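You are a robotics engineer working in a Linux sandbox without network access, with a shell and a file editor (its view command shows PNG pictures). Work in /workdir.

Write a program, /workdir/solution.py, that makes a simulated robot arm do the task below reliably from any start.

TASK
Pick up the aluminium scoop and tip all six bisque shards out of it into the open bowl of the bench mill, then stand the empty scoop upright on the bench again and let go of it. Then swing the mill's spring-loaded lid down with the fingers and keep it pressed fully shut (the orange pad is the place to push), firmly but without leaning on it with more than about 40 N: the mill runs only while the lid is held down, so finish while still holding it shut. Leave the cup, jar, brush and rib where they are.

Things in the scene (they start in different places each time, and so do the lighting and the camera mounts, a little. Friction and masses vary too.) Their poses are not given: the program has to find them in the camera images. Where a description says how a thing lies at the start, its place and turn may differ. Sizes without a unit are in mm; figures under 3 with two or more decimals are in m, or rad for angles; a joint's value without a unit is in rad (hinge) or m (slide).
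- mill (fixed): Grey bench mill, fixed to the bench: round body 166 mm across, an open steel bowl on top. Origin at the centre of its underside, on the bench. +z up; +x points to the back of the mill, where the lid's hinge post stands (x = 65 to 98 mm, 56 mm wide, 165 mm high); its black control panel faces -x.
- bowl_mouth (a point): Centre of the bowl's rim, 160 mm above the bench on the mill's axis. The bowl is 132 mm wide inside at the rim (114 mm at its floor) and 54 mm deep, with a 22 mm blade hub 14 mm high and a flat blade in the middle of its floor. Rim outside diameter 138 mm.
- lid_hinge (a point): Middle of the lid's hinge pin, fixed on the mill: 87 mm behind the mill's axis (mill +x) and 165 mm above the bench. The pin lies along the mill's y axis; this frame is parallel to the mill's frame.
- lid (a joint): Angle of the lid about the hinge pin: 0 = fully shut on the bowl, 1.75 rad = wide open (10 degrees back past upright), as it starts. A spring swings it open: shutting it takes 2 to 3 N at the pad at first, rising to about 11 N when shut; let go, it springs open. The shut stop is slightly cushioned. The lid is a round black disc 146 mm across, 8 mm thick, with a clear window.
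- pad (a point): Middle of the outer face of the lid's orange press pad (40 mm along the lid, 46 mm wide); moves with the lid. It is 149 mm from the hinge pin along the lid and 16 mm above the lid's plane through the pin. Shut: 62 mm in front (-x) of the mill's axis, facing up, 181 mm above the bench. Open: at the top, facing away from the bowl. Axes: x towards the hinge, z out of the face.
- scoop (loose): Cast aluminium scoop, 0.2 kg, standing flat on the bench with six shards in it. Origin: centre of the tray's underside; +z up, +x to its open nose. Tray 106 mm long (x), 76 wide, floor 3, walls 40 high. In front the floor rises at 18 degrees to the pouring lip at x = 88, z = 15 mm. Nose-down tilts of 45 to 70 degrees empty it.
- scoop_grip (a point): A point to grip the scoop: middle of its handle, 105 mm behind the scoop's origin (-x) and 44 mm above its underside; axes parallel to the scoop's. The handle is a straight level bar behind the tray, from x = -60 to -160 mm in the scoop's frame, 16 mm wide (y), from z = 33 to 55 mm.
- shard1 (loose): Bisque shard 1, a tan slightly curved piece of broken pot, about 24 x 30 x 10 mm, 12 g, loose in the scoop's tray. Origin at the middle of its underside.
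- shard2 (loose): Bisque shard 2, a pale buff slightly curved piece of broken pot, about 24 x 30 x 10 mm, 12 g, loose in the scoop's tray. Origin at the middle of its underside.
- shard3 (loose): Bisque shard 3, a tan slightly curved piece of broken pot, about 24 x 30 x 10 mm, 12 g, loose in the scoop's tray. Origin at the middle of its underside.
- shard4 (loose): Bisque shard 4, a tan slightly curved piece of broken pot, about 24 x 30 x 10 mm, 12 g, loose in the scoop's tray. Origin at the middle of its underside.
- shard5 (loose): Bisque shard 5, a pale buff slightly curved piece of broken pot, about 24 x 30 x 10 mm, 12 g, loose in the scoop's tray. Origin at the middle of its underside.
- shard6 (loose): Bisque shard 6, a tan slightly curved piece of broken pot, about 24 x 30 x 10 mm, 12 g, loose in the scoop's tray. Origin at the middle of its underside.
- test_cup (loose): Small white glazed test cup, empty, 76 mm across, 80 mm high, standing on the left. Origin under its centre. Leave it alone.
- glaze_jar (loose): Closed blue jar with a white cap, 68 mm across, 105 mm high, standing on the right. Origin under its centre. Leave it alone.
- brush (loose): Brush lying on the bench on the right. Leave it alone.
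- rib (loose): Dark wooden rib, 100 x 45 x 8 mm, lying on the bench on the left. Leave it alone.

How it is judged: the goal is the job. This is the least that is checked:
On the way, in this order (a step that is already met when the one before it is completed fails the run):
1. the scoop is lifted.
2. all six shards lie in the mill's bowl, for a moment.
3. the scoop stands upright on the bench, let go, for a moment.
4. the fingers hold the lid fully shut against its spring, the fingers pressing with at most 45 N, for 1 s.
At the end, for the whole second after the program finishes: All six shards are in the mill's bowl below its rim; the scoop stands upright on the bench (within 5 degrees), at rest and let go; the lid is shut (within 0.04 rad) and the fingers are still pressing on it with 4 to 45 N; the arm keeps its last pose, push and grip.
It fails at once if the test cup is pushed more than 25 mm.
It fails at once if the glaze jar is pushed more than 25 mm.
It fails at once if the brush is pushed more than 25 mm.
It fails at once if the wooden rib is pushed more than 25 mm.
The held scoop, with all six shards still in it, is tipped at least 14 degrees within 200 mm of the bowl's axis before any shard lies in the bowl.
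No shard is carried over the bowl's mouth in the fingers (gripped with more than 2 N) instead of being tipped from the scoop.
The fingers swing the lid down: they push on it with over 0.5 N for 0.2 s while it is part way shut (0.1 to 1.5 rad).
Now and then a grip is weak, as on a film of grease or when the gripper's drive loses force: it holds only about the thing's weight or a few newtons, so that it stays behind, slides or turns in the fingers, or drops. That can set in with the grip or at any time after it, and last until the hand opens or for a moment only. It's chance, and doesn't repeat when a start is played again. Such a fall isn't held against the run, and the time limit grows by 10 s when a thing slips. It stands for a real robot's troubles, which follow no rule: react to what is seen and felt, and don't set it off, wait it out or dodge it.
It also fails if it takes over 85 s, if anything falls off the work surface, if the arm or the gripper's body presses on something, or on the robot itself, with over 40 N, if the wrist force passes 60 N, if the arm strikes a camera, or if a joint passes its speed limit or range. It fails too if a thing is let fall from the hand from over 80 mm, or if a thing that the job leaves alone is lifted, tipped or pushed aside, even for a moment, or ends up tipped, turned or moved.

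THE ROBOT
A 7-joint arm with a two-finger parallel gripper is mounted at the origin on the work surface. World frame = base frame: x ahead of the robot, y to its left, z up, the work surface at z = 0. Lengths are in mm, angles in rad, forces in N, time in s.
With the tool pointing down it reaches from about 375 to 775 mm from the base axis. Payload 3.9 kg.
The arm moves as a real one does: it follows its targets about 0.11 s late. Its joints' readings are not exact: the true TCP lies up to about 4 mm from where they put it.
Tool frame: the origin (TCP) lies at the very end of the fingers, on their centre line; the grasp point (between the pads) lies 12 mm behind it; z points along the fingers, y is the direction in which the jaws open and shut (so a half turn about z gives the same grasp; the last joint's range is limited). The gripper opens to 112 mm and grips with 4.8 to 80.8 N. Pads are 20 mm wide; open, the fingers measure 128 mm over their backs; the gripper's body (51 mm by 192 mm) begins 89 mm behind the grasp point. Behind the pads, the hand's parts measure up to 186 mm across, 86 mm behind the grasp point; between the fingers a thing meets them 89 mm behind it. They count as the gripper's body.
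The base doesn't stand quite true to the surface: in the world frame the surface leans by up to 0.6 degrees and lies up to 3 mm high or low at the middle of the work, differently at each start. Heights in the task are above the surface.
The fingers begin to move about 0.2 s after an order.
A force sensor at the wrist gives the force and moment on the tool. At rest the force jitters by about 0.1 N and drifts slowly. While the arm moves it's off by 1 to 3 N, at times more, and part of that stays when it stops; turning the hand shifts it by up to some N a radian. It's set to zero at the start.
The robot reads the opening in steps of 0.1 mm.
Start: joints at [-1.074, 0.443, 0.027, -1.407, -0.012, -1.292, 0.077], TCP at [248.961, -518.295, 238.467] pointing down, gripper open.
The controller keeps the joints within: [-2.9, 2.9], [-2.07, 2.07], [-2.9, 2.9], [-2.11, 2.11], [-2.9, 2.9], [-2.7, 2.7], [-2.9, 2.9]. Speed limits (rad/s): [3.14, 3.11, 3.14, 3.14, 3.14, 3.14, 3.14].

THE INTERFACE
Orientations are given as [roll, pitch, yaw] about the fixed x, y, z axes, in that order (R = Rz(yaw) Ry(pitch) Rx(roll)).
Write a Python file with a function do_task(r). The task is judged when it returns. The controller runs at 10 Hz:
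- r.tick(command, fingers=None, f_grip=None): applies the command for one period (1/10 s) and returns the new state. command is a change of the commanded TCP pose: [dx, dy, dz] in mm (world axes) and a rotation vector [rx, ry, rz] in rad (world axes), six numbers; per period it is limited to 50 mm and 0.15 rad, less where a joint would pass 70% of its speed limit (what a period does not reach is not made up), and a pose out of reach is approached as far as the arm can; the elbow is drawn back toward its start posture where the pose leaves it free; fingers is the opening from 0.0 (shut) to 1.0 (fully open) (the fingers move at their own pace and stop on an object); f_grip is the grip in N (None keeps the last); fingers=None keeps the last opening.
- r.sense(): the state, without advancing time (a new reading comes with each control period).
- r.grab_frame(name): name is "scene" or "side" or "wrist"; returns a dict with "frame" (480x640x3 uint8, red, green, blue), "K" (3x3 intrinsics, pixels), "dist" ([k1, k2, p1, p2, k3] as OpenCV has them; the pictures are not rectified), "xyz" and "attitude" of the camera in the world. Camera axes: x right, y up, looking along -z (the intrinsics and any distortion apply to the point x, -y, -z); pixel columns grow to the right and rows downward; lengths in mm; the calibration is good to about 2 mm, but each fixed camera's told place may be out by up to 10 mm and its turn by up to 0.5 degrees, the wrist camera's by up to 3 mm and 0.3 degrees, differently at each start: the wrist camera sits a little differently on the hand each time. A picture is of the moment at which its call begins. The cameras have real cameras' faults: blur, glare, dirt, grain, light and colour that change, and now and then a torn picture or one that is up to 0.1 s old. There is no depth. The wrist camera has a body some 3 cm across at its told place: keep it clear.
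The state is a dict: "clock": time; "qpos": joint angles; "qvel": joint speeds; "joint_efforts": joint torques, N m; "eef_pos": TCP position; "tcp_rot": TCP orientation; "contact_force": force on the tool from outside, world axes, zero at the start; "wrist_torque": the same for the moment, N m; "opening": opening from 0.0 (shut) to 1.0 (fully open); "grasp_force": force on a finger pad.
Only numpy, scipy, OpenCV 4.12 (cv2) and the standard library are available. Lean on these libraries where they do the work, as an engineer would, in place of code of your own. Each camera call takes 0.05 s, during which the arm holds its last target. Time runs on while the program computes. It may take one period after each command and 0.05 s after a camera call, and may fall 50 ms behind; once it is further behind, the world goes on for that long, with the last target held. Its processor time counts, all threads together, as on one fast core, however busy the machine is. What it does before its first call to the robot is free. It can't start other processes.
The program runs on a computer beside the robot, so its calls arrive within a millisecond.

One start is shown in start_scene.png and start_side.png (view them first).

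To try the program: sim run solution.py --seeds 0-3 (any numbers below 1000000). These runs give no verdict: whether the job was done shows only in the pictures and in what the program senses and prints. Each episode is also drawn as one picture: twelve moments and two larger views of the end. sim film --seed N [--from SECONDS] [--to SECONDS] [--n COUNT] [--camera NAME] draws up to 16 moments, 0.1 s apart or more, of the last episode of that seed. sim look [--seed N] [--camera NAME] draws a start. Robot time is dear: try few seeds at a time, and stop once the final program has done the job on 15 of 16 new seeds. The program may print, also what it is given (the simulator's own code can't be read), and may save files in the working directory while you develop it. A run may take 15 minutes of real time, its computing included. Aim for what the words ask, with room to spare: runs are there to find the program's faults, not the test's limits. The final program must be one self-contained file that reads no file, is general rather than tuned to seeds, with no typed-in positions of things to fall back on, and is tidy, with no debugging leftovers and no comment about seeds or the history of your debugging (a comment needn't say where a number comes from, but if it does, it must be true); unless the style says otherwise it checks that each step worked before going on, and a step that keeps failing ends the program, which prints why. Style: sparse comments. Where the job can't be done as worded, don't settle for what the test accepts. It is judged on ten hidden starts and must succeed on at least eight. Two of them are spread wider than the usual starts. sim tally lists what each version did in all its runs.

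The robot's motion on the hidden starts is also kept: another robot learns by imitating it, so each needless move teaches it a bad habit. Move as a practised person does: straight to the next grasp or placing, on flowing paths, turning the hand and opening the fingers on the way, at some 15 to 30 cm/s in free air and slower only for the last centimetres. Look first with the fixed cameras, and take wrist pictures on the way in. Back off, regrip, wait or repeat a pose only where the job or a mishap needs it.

View /workdir/start_scene.png

View /workdir/start_side.png

```bash
cd /workdir; ls -la; sim --help; sim run --help; sim look --help; sim film --help; nproc; python3 -c "import cv2,scipy,sys;print(cv2.__version__,scipy.__version__,sys.version)"
```

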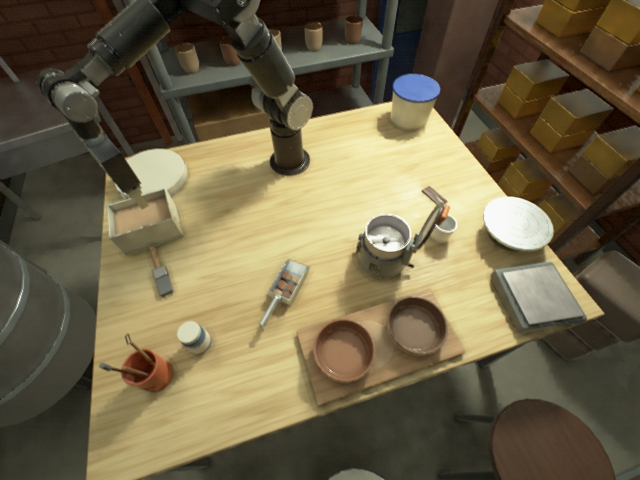

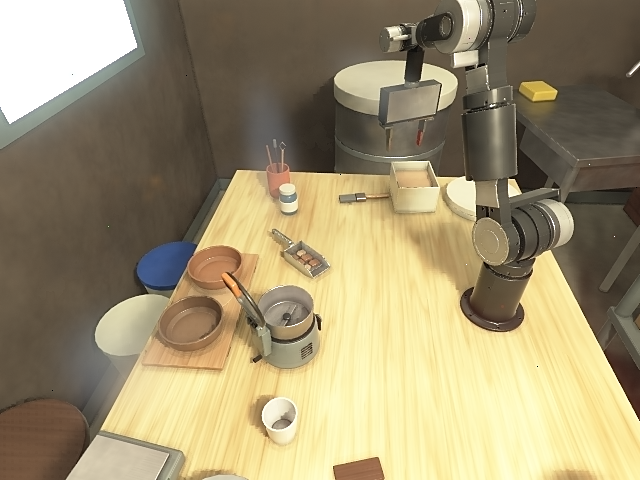

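```text
total 768
drwxr-xr-x  3 agent agent   4096 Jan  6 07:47 .
drwxr-xr-x 23 root  root    4096 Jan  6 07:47 ..
drwxr-xr-x  2 agent agent   4096 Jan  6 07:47 pics
-rw-r--r--  1 agent agent 416585 Jan  1  1970 start_scene.png
-rw-r--r--  1 agent agent 355584 Jan  1  1970 start_side.png
usage: sim [-h] {run,look,film,tally} ...

positional arguments:
  {run,look,film,tally}

options:
  -h, --help            show this help message and exit
usage: sim run [-h] [--seeds SEEDS] [--film] program

positional arguments:
  program

options:
  -h, --help     show this help message and exit
  --seeds SEEDS
  --film
usage: sim look [-h] [--seed SEED] [--camera CAMERA]

options:
  -h, --help       show this help message and exit
  --seed SEED
  --camera CAMERA
usage: sim film [-h] [--seed SEED] [--from START] [--to STOP] [--n N]
                [--camera CAMERA]

options:
  -h, --help       show this help message and exit
  --seed SEED
  --from START
  --to STOP
  --n N
  --camera CAMERA
4
4.12.0 1.16.1 3.13.15 (main, Aug  5 2026, 12:25:43) [GCC 15.3.0]
```

```bash
cd /workdir; for s in 0 1 2 3 4 5 6 7; do sim look --seed $s; done; sim look --seed 0 --camera wrist; ls pics; sim tally
```

```text
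picture: /workdir/pics/look_1.png
picture: /workdir/pics/look_2.png
picture: /workdir/pics/look_3.png
picture: /workdir/pics/look_4.png
picture: /workdir/pics/look_5.png
picture: /workdir/pics/look_6.png
picture: /workdir/pics/look_7.png
picture: /workdir/pics/look_8.png
picture: /workdir/pics/look_9.png
look_1.png
look_2.png
look_3.png
look_4.png
look_5.png
look_6.png
look_7.png
look_8.png
look_9.png
no runs yet
```

```bash
cd /workdir; python3 -c "
import cv2,numpy as np
I=[cv2.imread(f'pics/look_{i}.png') for i in range(1,10)]
print([i.shape for i in I])
"
cat > cap.py <<'E'
import numpy as np, pickle, time, os
def do_task(r):
    s=r.sense()
    d={n:[r.grab_frame(n) for _ in range(2)] for n in ("scene","side","wrist")}
    d['s']=s
    print(s)
    for n in ("scene","side","wrist"): print(n,{k:v for k,v in d[n][0].items() if k!='frame'})
    os.makedirs('cap',exist_ok=True)
    pickle.dump(d,open('cap/%d.pkl'%time.time_ns(),'wb'))
E
sim run cap.py --seeds 0-1; ls cap
```

View /workdir/pics/look_1.png

View /workdir/pics/look_9.png

```text
[(480, 640, 3), (480, 640, 3), (480, 640, 3), (480, 640, 3), (480, 640, 3), (480, 640, 3), (480, 640, 3), (480, 640, 3), (480, 640, 3)]
seed 0: ran (1.6 s)
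  peaks (forces smoothed over 0.04 s; joint_speed as a share of its limit): {'wrist_N': 0.02, 'joint_speed': 0.0}
  printed:
    {'clock': 0.0, 'qpos': array([-1.07411992,  0.44350582,  0.02752874, -1.40802079, -0.01209922,
           -1.29166769,  0.07704383]), 'qvel': array([-0.00056451, -0.00018035, -0.00031329, -0.00079161,  0.0004489 ,
            0.00223973,  0.0002405 ]), 'joint_efforts': array([-1.20902918e-01, -4.07121288e+01, -1.49274396e+00,  1.30657357e+01,
           -7.28913857e-01,  3.03731011e-02,  1.56934112e-02]), 'eef_pos': array([ 248.86109637, -517.93105457,  237.84137091]), 'tcp_rot': array([-3.14151813e+00,  1.44469558e-03, -1.12294660e+00]), 'contact_force': array([0., 0., 0.]), 'wrist_torque': array([-0.00343315, -0.00222069, -0.005164  ]), 'grasp_force': 0.0, 'opening': 1.0005173951828725}
    scene {'K': array([[332.17777778,   0.        , 319.5       ],
           [  0.        , 332.17777778, 239.5       ],
           [  0.        ,   0.        ,   1.        ]]), 'dist': array([ 0.001 , -0.0002,  0.    ,  0.    ,  0.    ]), 'xyz': array([1030.81959326, -203.72408492, 1005.79203442]), 'attitude': array([ 0.57814075, -0.01119218,  1.27800671])}
    side {'K': array([[401.5,   0. , 319.9],
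           [  0. , 401.5, 256.1],
           [  0. ,   0. ,   1. ]]), 'dist': array([0.0427, 0.    , 0.    , 0.    , 0.    ]), 'xyz': array([413.01471935, 805.41891306, 884.51849216]), 'attitude': array([ 0.84107556, -0.01796132, -3.02331571])}
    wrist {'K': array([[422.13333333,   0.        , 316.56666667],
           [  0.        , 422.13333333, 239.63333333],
           [  0.        ,   0.        ,   1.        ]]), 'dist': array([0.043, 0.   , 0.   , 0.   , 0.   ]), 'xyz': array([ 284.44426676, -579.73901897,  429.05263365]), 'attitude': array([-2.33828014e-01, -9.45355136e-04, -2.69447656e+00])}
seed 1: ran (1.6 s)
  peaks (forces smoothed over 0.04 s; joint_speed as a share of its limit): {'wrist_N': 0.02, 'joint_speed': 0.0}
  printed:
    {'clock': 0.0, 'qpos': array([-1.07410346,  0.44353292,  0.02748142, -1.4080488 , -0.0120953 ,
           -1.29159202,  0.07698821]), 'qvel': array([-5.38024101e-04,  2.20106967e-05,  4.69662425e-04,  8.46014706e-04,
            5.87789640e-04,  3.83962998e-04,  1.30796412e-04]), 'joint_efforts': array([ 2.20709082e-01, -4.07659796e+01, -1.34111446e+00,  1.30765822e+01,
           -6.85585603e-01,  3.32707298e-02,  1.54094182e-02]), 'eef_pos': array([ 248.85289804, -517.94529442,  237.81732326]), 'tcp_rot': array([-3.14153214e+00,  1.42354531e-03, -1.12291805e+00]), 'contact_force': array([0., 0., 0.]), 'wrist_torque': array([ 0.00509589, -0.01165915,  0.00344948]), 'grasp_force': 0.0, 'opening': 1.0005173951828725}
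    scene {'K': array([[332.17777778,   0.        , 319.5       ],
           [  0.        , 332.17777778, 239.5       ],
           [  0.        ,   0.        ,   1.        ]]), 'dist': array([ 0.001 , -0.0002,  0.    ,  0.    ,  0.    ]), 'xyz': array([1043.10698576, -217.84372912,  957.38296272]), 'attitude': array([ 0.60748033, -0.00517622,  1.23326837])}
    side {'K': array([[401.5,   0. , 319.9],
           [  0. , 401.5, 256.1],
           [  0. ,   0. ,   1. ]]), 'dist': array([0.0427, 0.    , 0.    , 0.    , 0.    ]), 'xyz': array([419.92949098, 824.73122845, 892.07924412]), 'attitude': array([ 0.84155187,  0.00629368, -3.05752864])}
    wrist {'K': array([[422.13333333,   0.        , 316.56666667],
           [  0.        , 422.13333333, 239.63333333],
           [  0.        ,   0.        ,   1.        ]]), 'dist': array([0.043, 0.   , 0.   , 0.   , 0.   ]), 'xyz': array([ 284.43161328, -579.7447479 ,  429.04842247]), 'attitude': array([-2.33828840e-01, -9.52725144e-04, -2.69449462e+00])}
2 run
1799221725577365429.pkl
1799221725712713361.pkl
```

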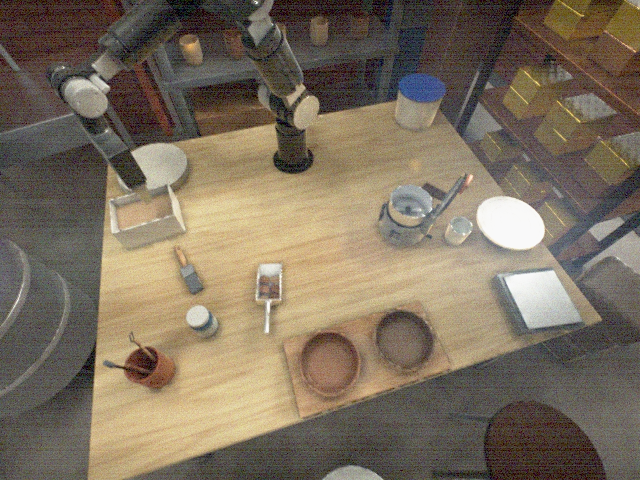

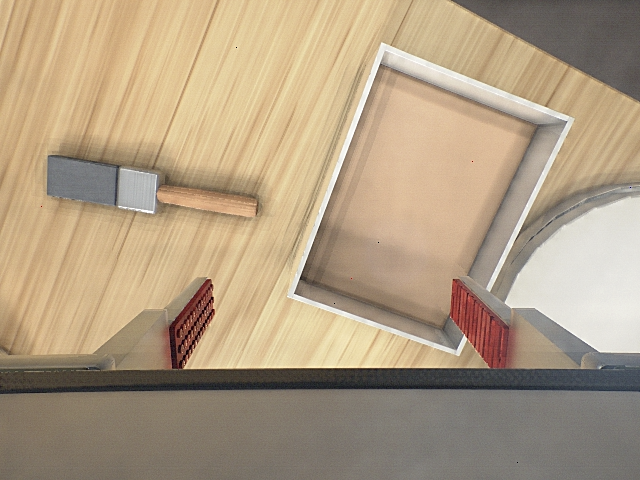

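```bash
cd /workdir; python3 -c "
import cv2,numpy as np
I=[cv2.imread(f'pics/look_{i}.png')[100:420,120:560] for i in range(1,9)]
I.append(I[0]*0)
cv2.imwrite('m.png',np.vstack([np.hstack(I[k:k+3]) for k in (0,3,6)]))
"
```

View /workdir/m.png

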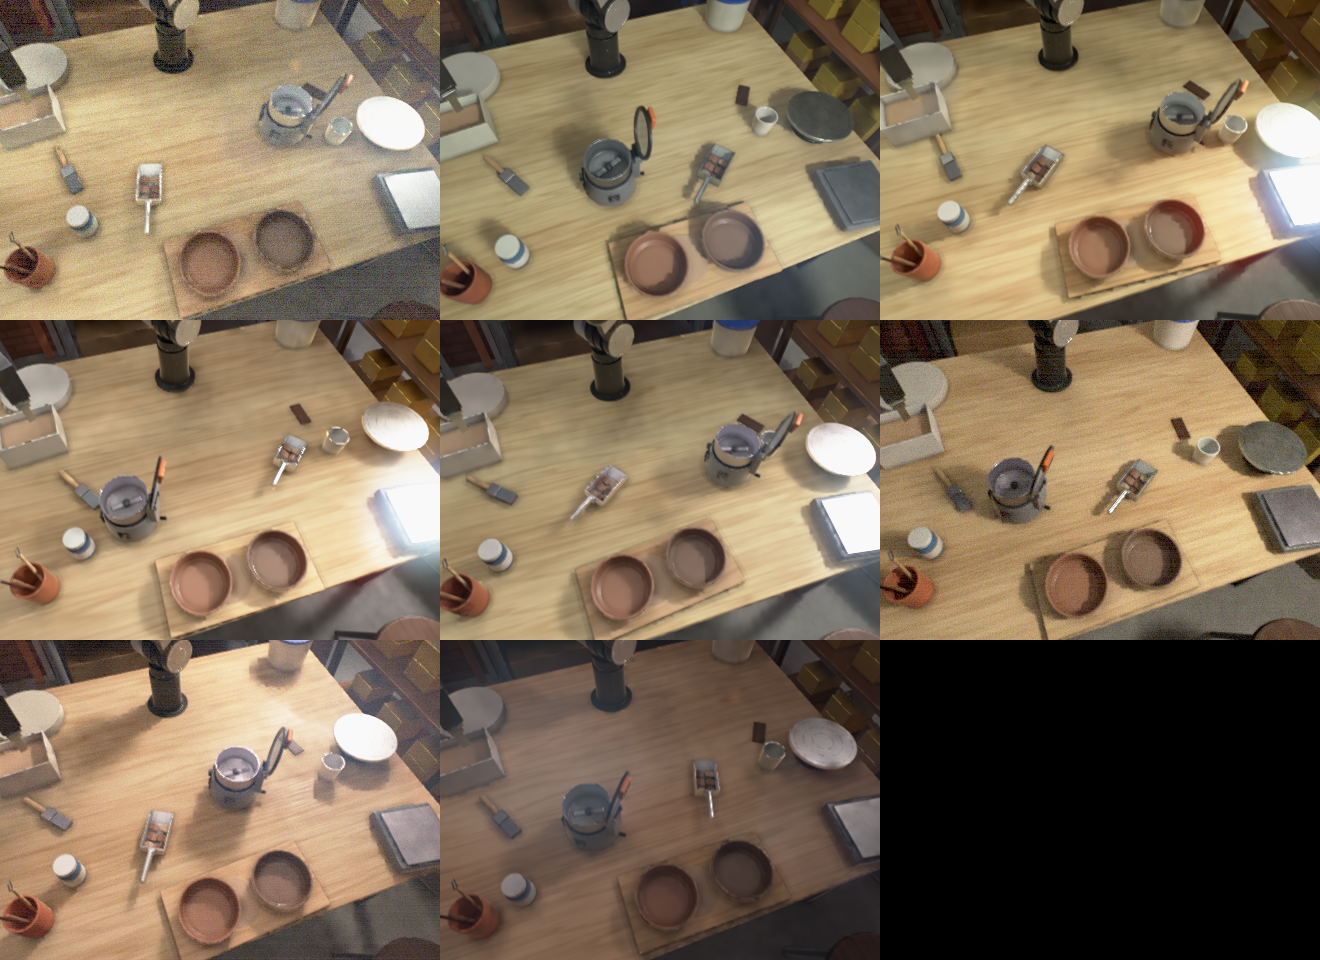

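```bash
cd /workdir; cat > cap.py <<'E'
import numpy as np, pickle, time, os
def do_task(r):
    d={n:[r.grab_frame(n) for _ in range(3)] for n in ("scene","side")}
    f='cap/%d.pkl'%time.time_ns()
    pickle.dump(d,open(f,'wb')); print(f)
E
rm cap/*; sim run cap.py --seeds 0-15 > o.txt; python3 - <<'E'
import re,os
t=open('o.txt').read()
for s,f in re.findall(r'seed (\d+):.*?(cap/\d+\.pkl)',t,re.S): os.rename(f,f'cap/s{s}.pkl')
E
ls cap; head -8 o.txt
cat > view.py <<'E'
import pickle,cv2,numpy as np
from scipy.spatial.transform import Rotation as Ro
def proj(f,P):
    R=Ro.from_euler('xyz',f['attitude']).as_matrix()
    c=(P-f['xyz'])@R*[1,-1,-1]
    x=c[...,:2]/c[...,2:]
    r2=(x**2).sum(-1,keepdims=True); x=x*(1+f['dist'][0]*r2+f['dist'][1]*r2*r2)
    return x*[f['K'][0,0],f['K'][1,1]]+f['K'][:2,2]
def top(f,z,res=2):
    X,Y=np.meshgrid(np.arange(250,850,res),np.arange(-450,450,res),indexing='ij')
    u=proj(f,np.stack([X,Y,X*0+z],-1).astype(float)).astype(np.float32)
    return cv2.remap(f['frame'],u[...,0],u[...,1],cv2.INTER_LINEAR)[...,::-1]
if __name__=='__main__':
  for n in('scene','side'):
    I=[top(pickle.load(open(f'cap/s{s}.pkl','rb'))[n][0],20) for s in range(16)]
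    cv2.imwrite(f'm_{n}.png',np.vstack([np.hstack(I[k:k+4]) for k in (0,4,8,12)]))
E
python3 view.py
```

View /workdir/m_scene.png

View /workdir/m_side.png

```text
s0.pkl
s1.pkl
s10.pkl
s11.pkl
s12.pkl
s13.pkl
s14.pkl
s15.pkl
s2.pkl
s3.pkl
s4.pkl
s5.pkl
s6.pkl
s7.pkl
s8.pkl
s9.pkl
seed 0: ran (1.6 s)
  peaks (forces smoothed over 0.04 s; joint_speed as a share of its limit): {'wrist_N': 0.02, 'joint_speed': 0.0}
  printed:
    cap/1799221790876066037.pkl
seed 1: ran (1.6 s)
  peaks (forces smoothed over 0.04 s; joint_speed as a share of its limit): {'wrist_N': 0.02, 'joint_speed': 0.0}
  printed:
    cap/1799221791007609069.pkl
```

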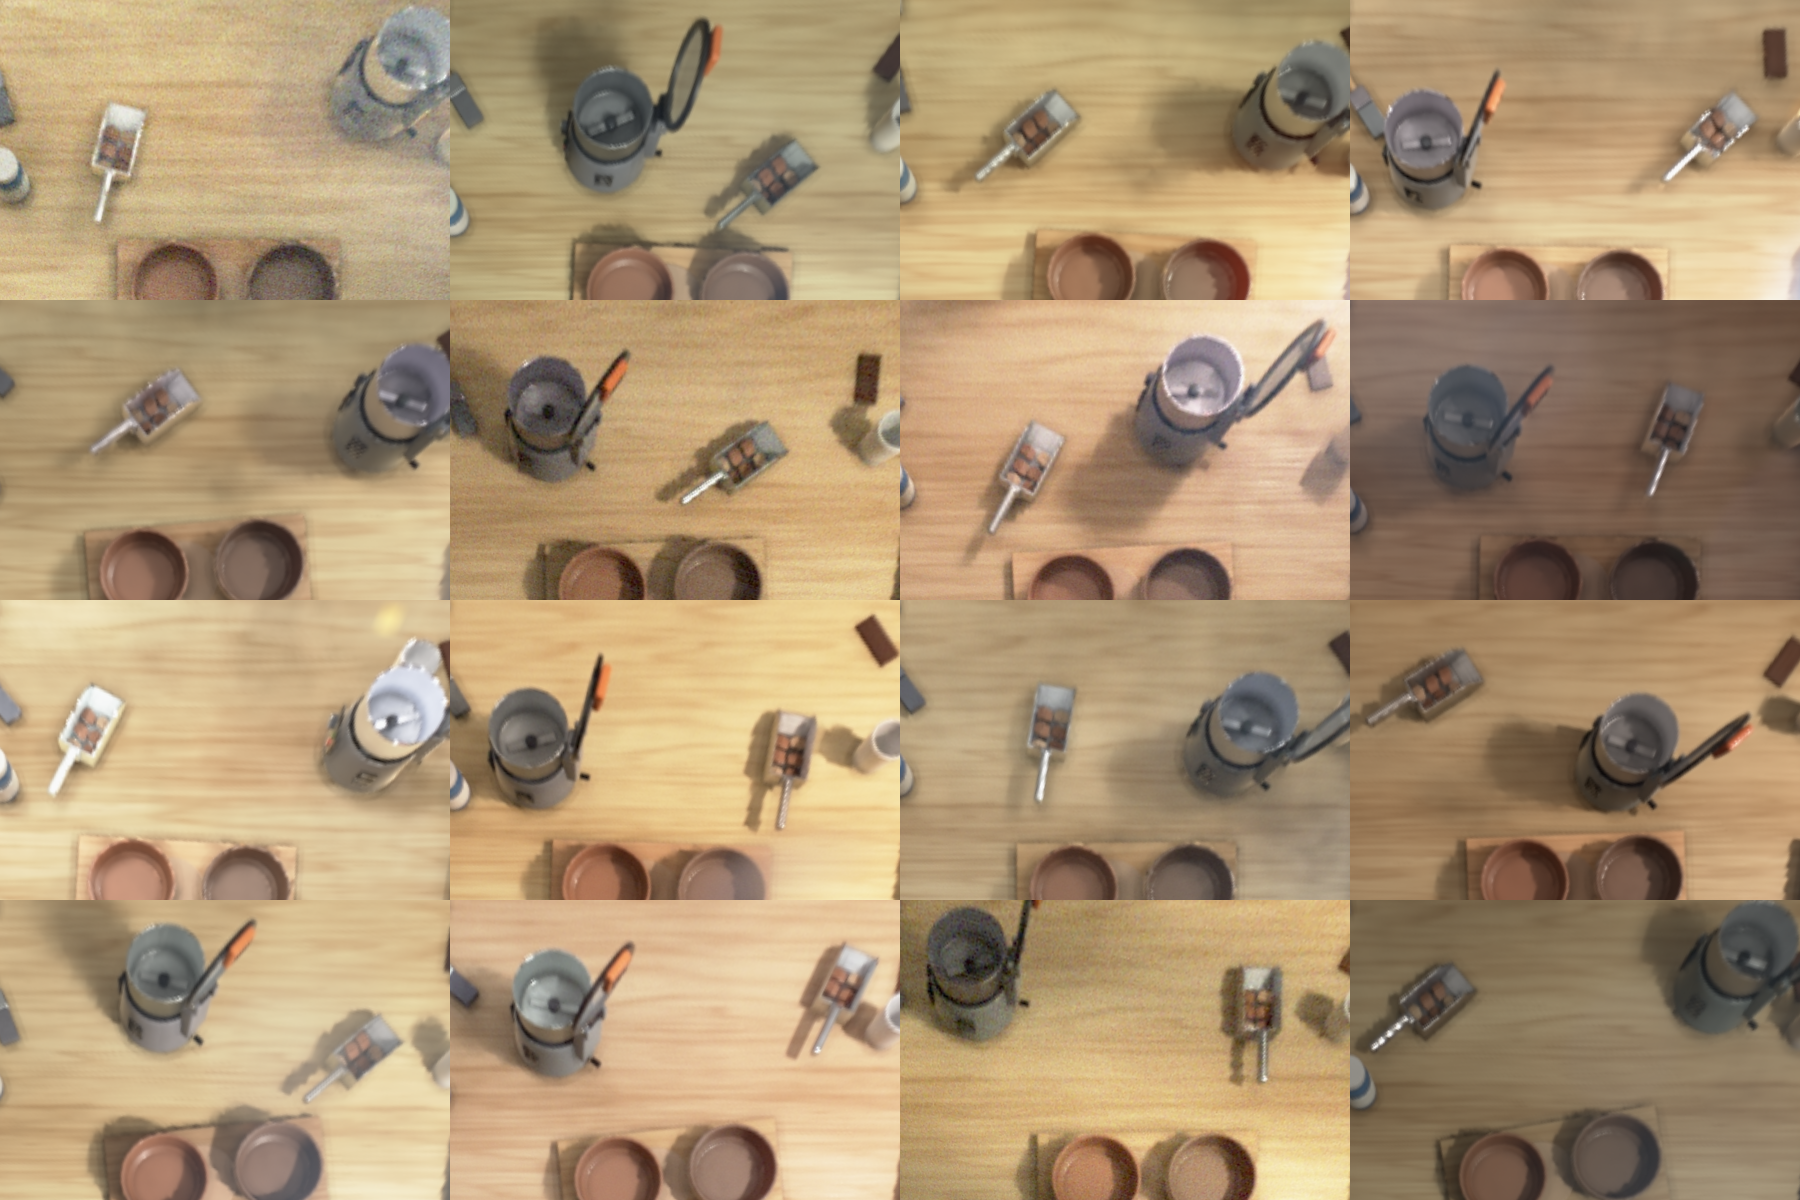

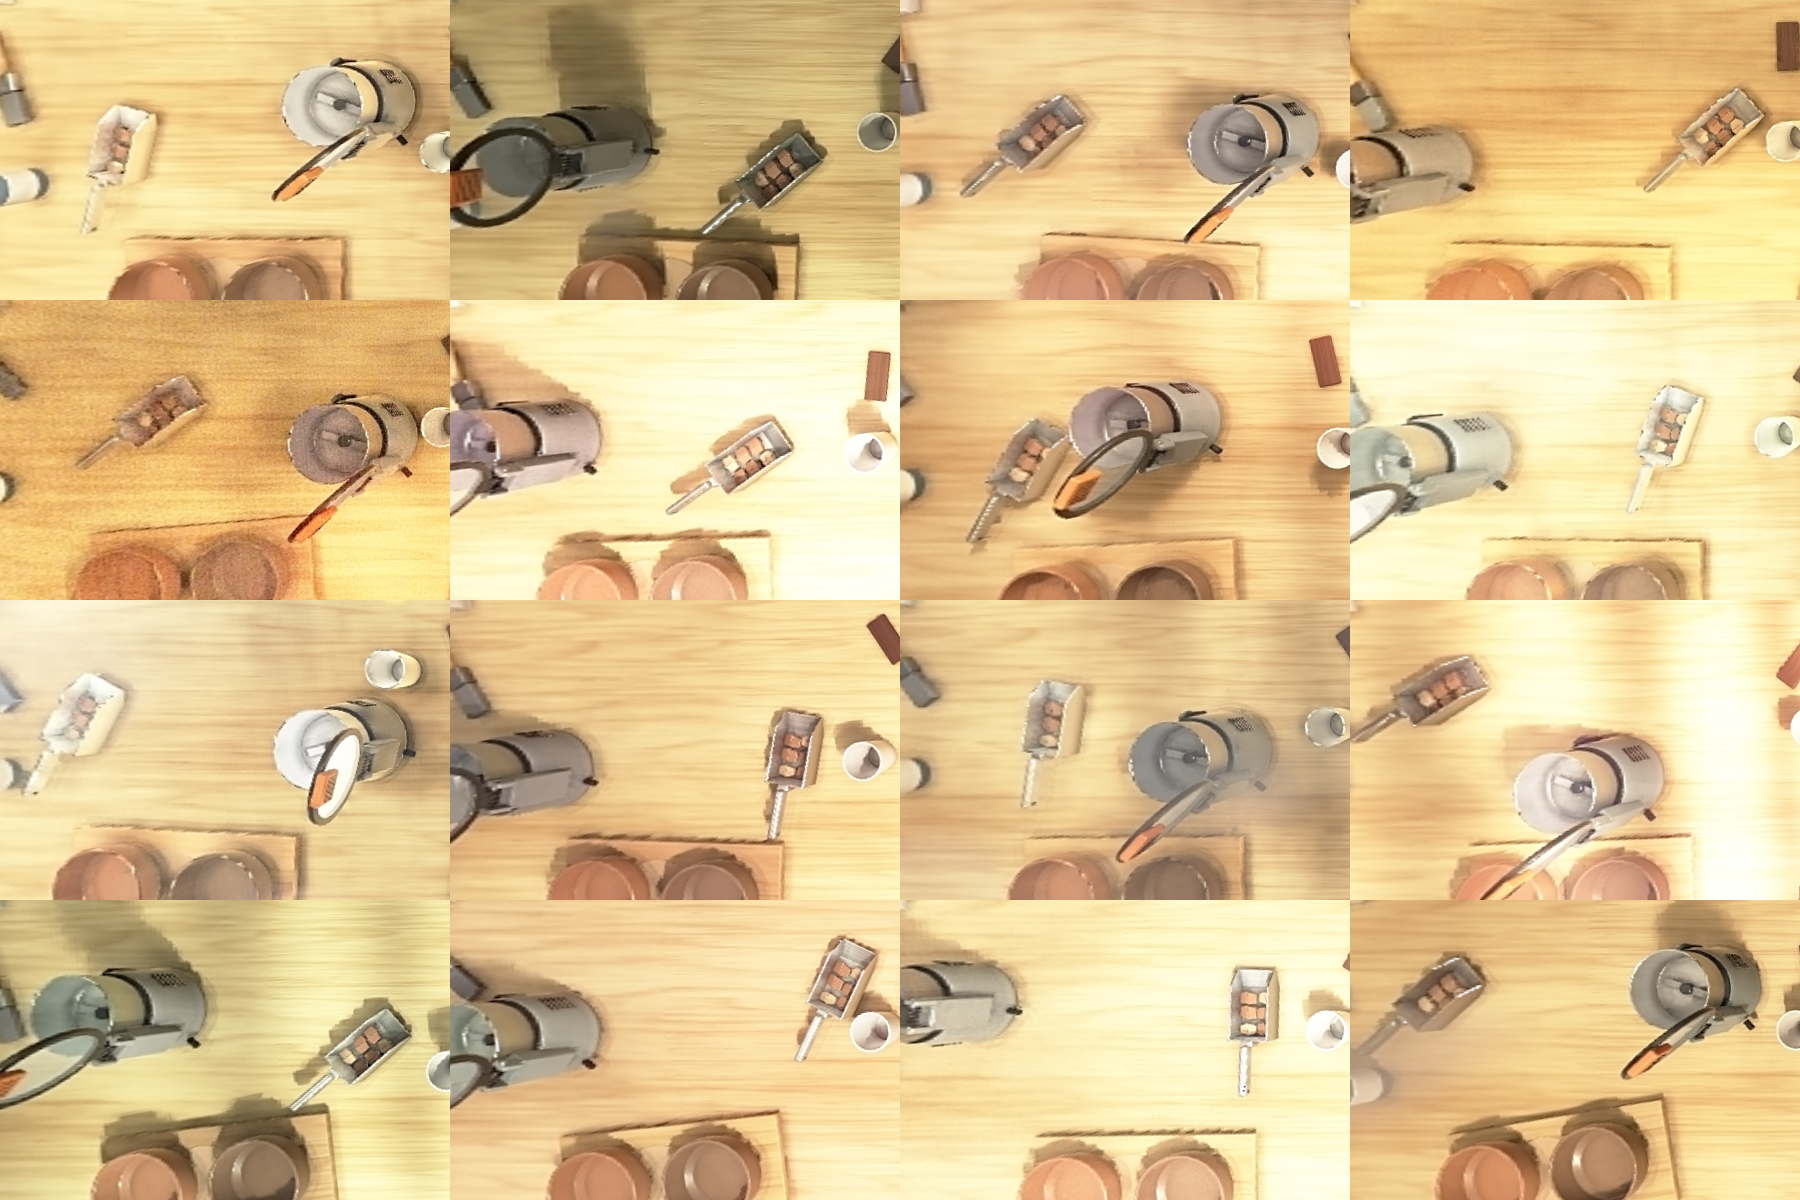

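```bash
cd /workdir; cat > z.py <<'E'
from view import *
rows=[]
for s,n,c in [(6,'scene',None),(0,'side',None),(9,'scene',0),(6,'side',0)]:
    pass
T=[]
for s,P in [(6,(470,90,150)),(1,(520,-130,150))]:
  row=[]
  for n in('scene','side'):
    d=pickle.load(open(f'cap/s{s}.pkl','rb'))[n]; f=d[0]
    u=proj(f,np.array(P,float)).astype(int)
    im=np.mean([x['frame'] for x in d],0).astype(np.uint8)
    row.append(cv2.resize(im[u[1]-75:u[1]+65,u[0]-80:u[0]+80,::-1],None,fx=5,fy=5,interpolation=cv2.INTER_CUBIC))
  T.append(np.hstack(row))
cv2.imwrite('m.png',np.vstack(T))
E
python3 z.py
```

View /workdir/m.png

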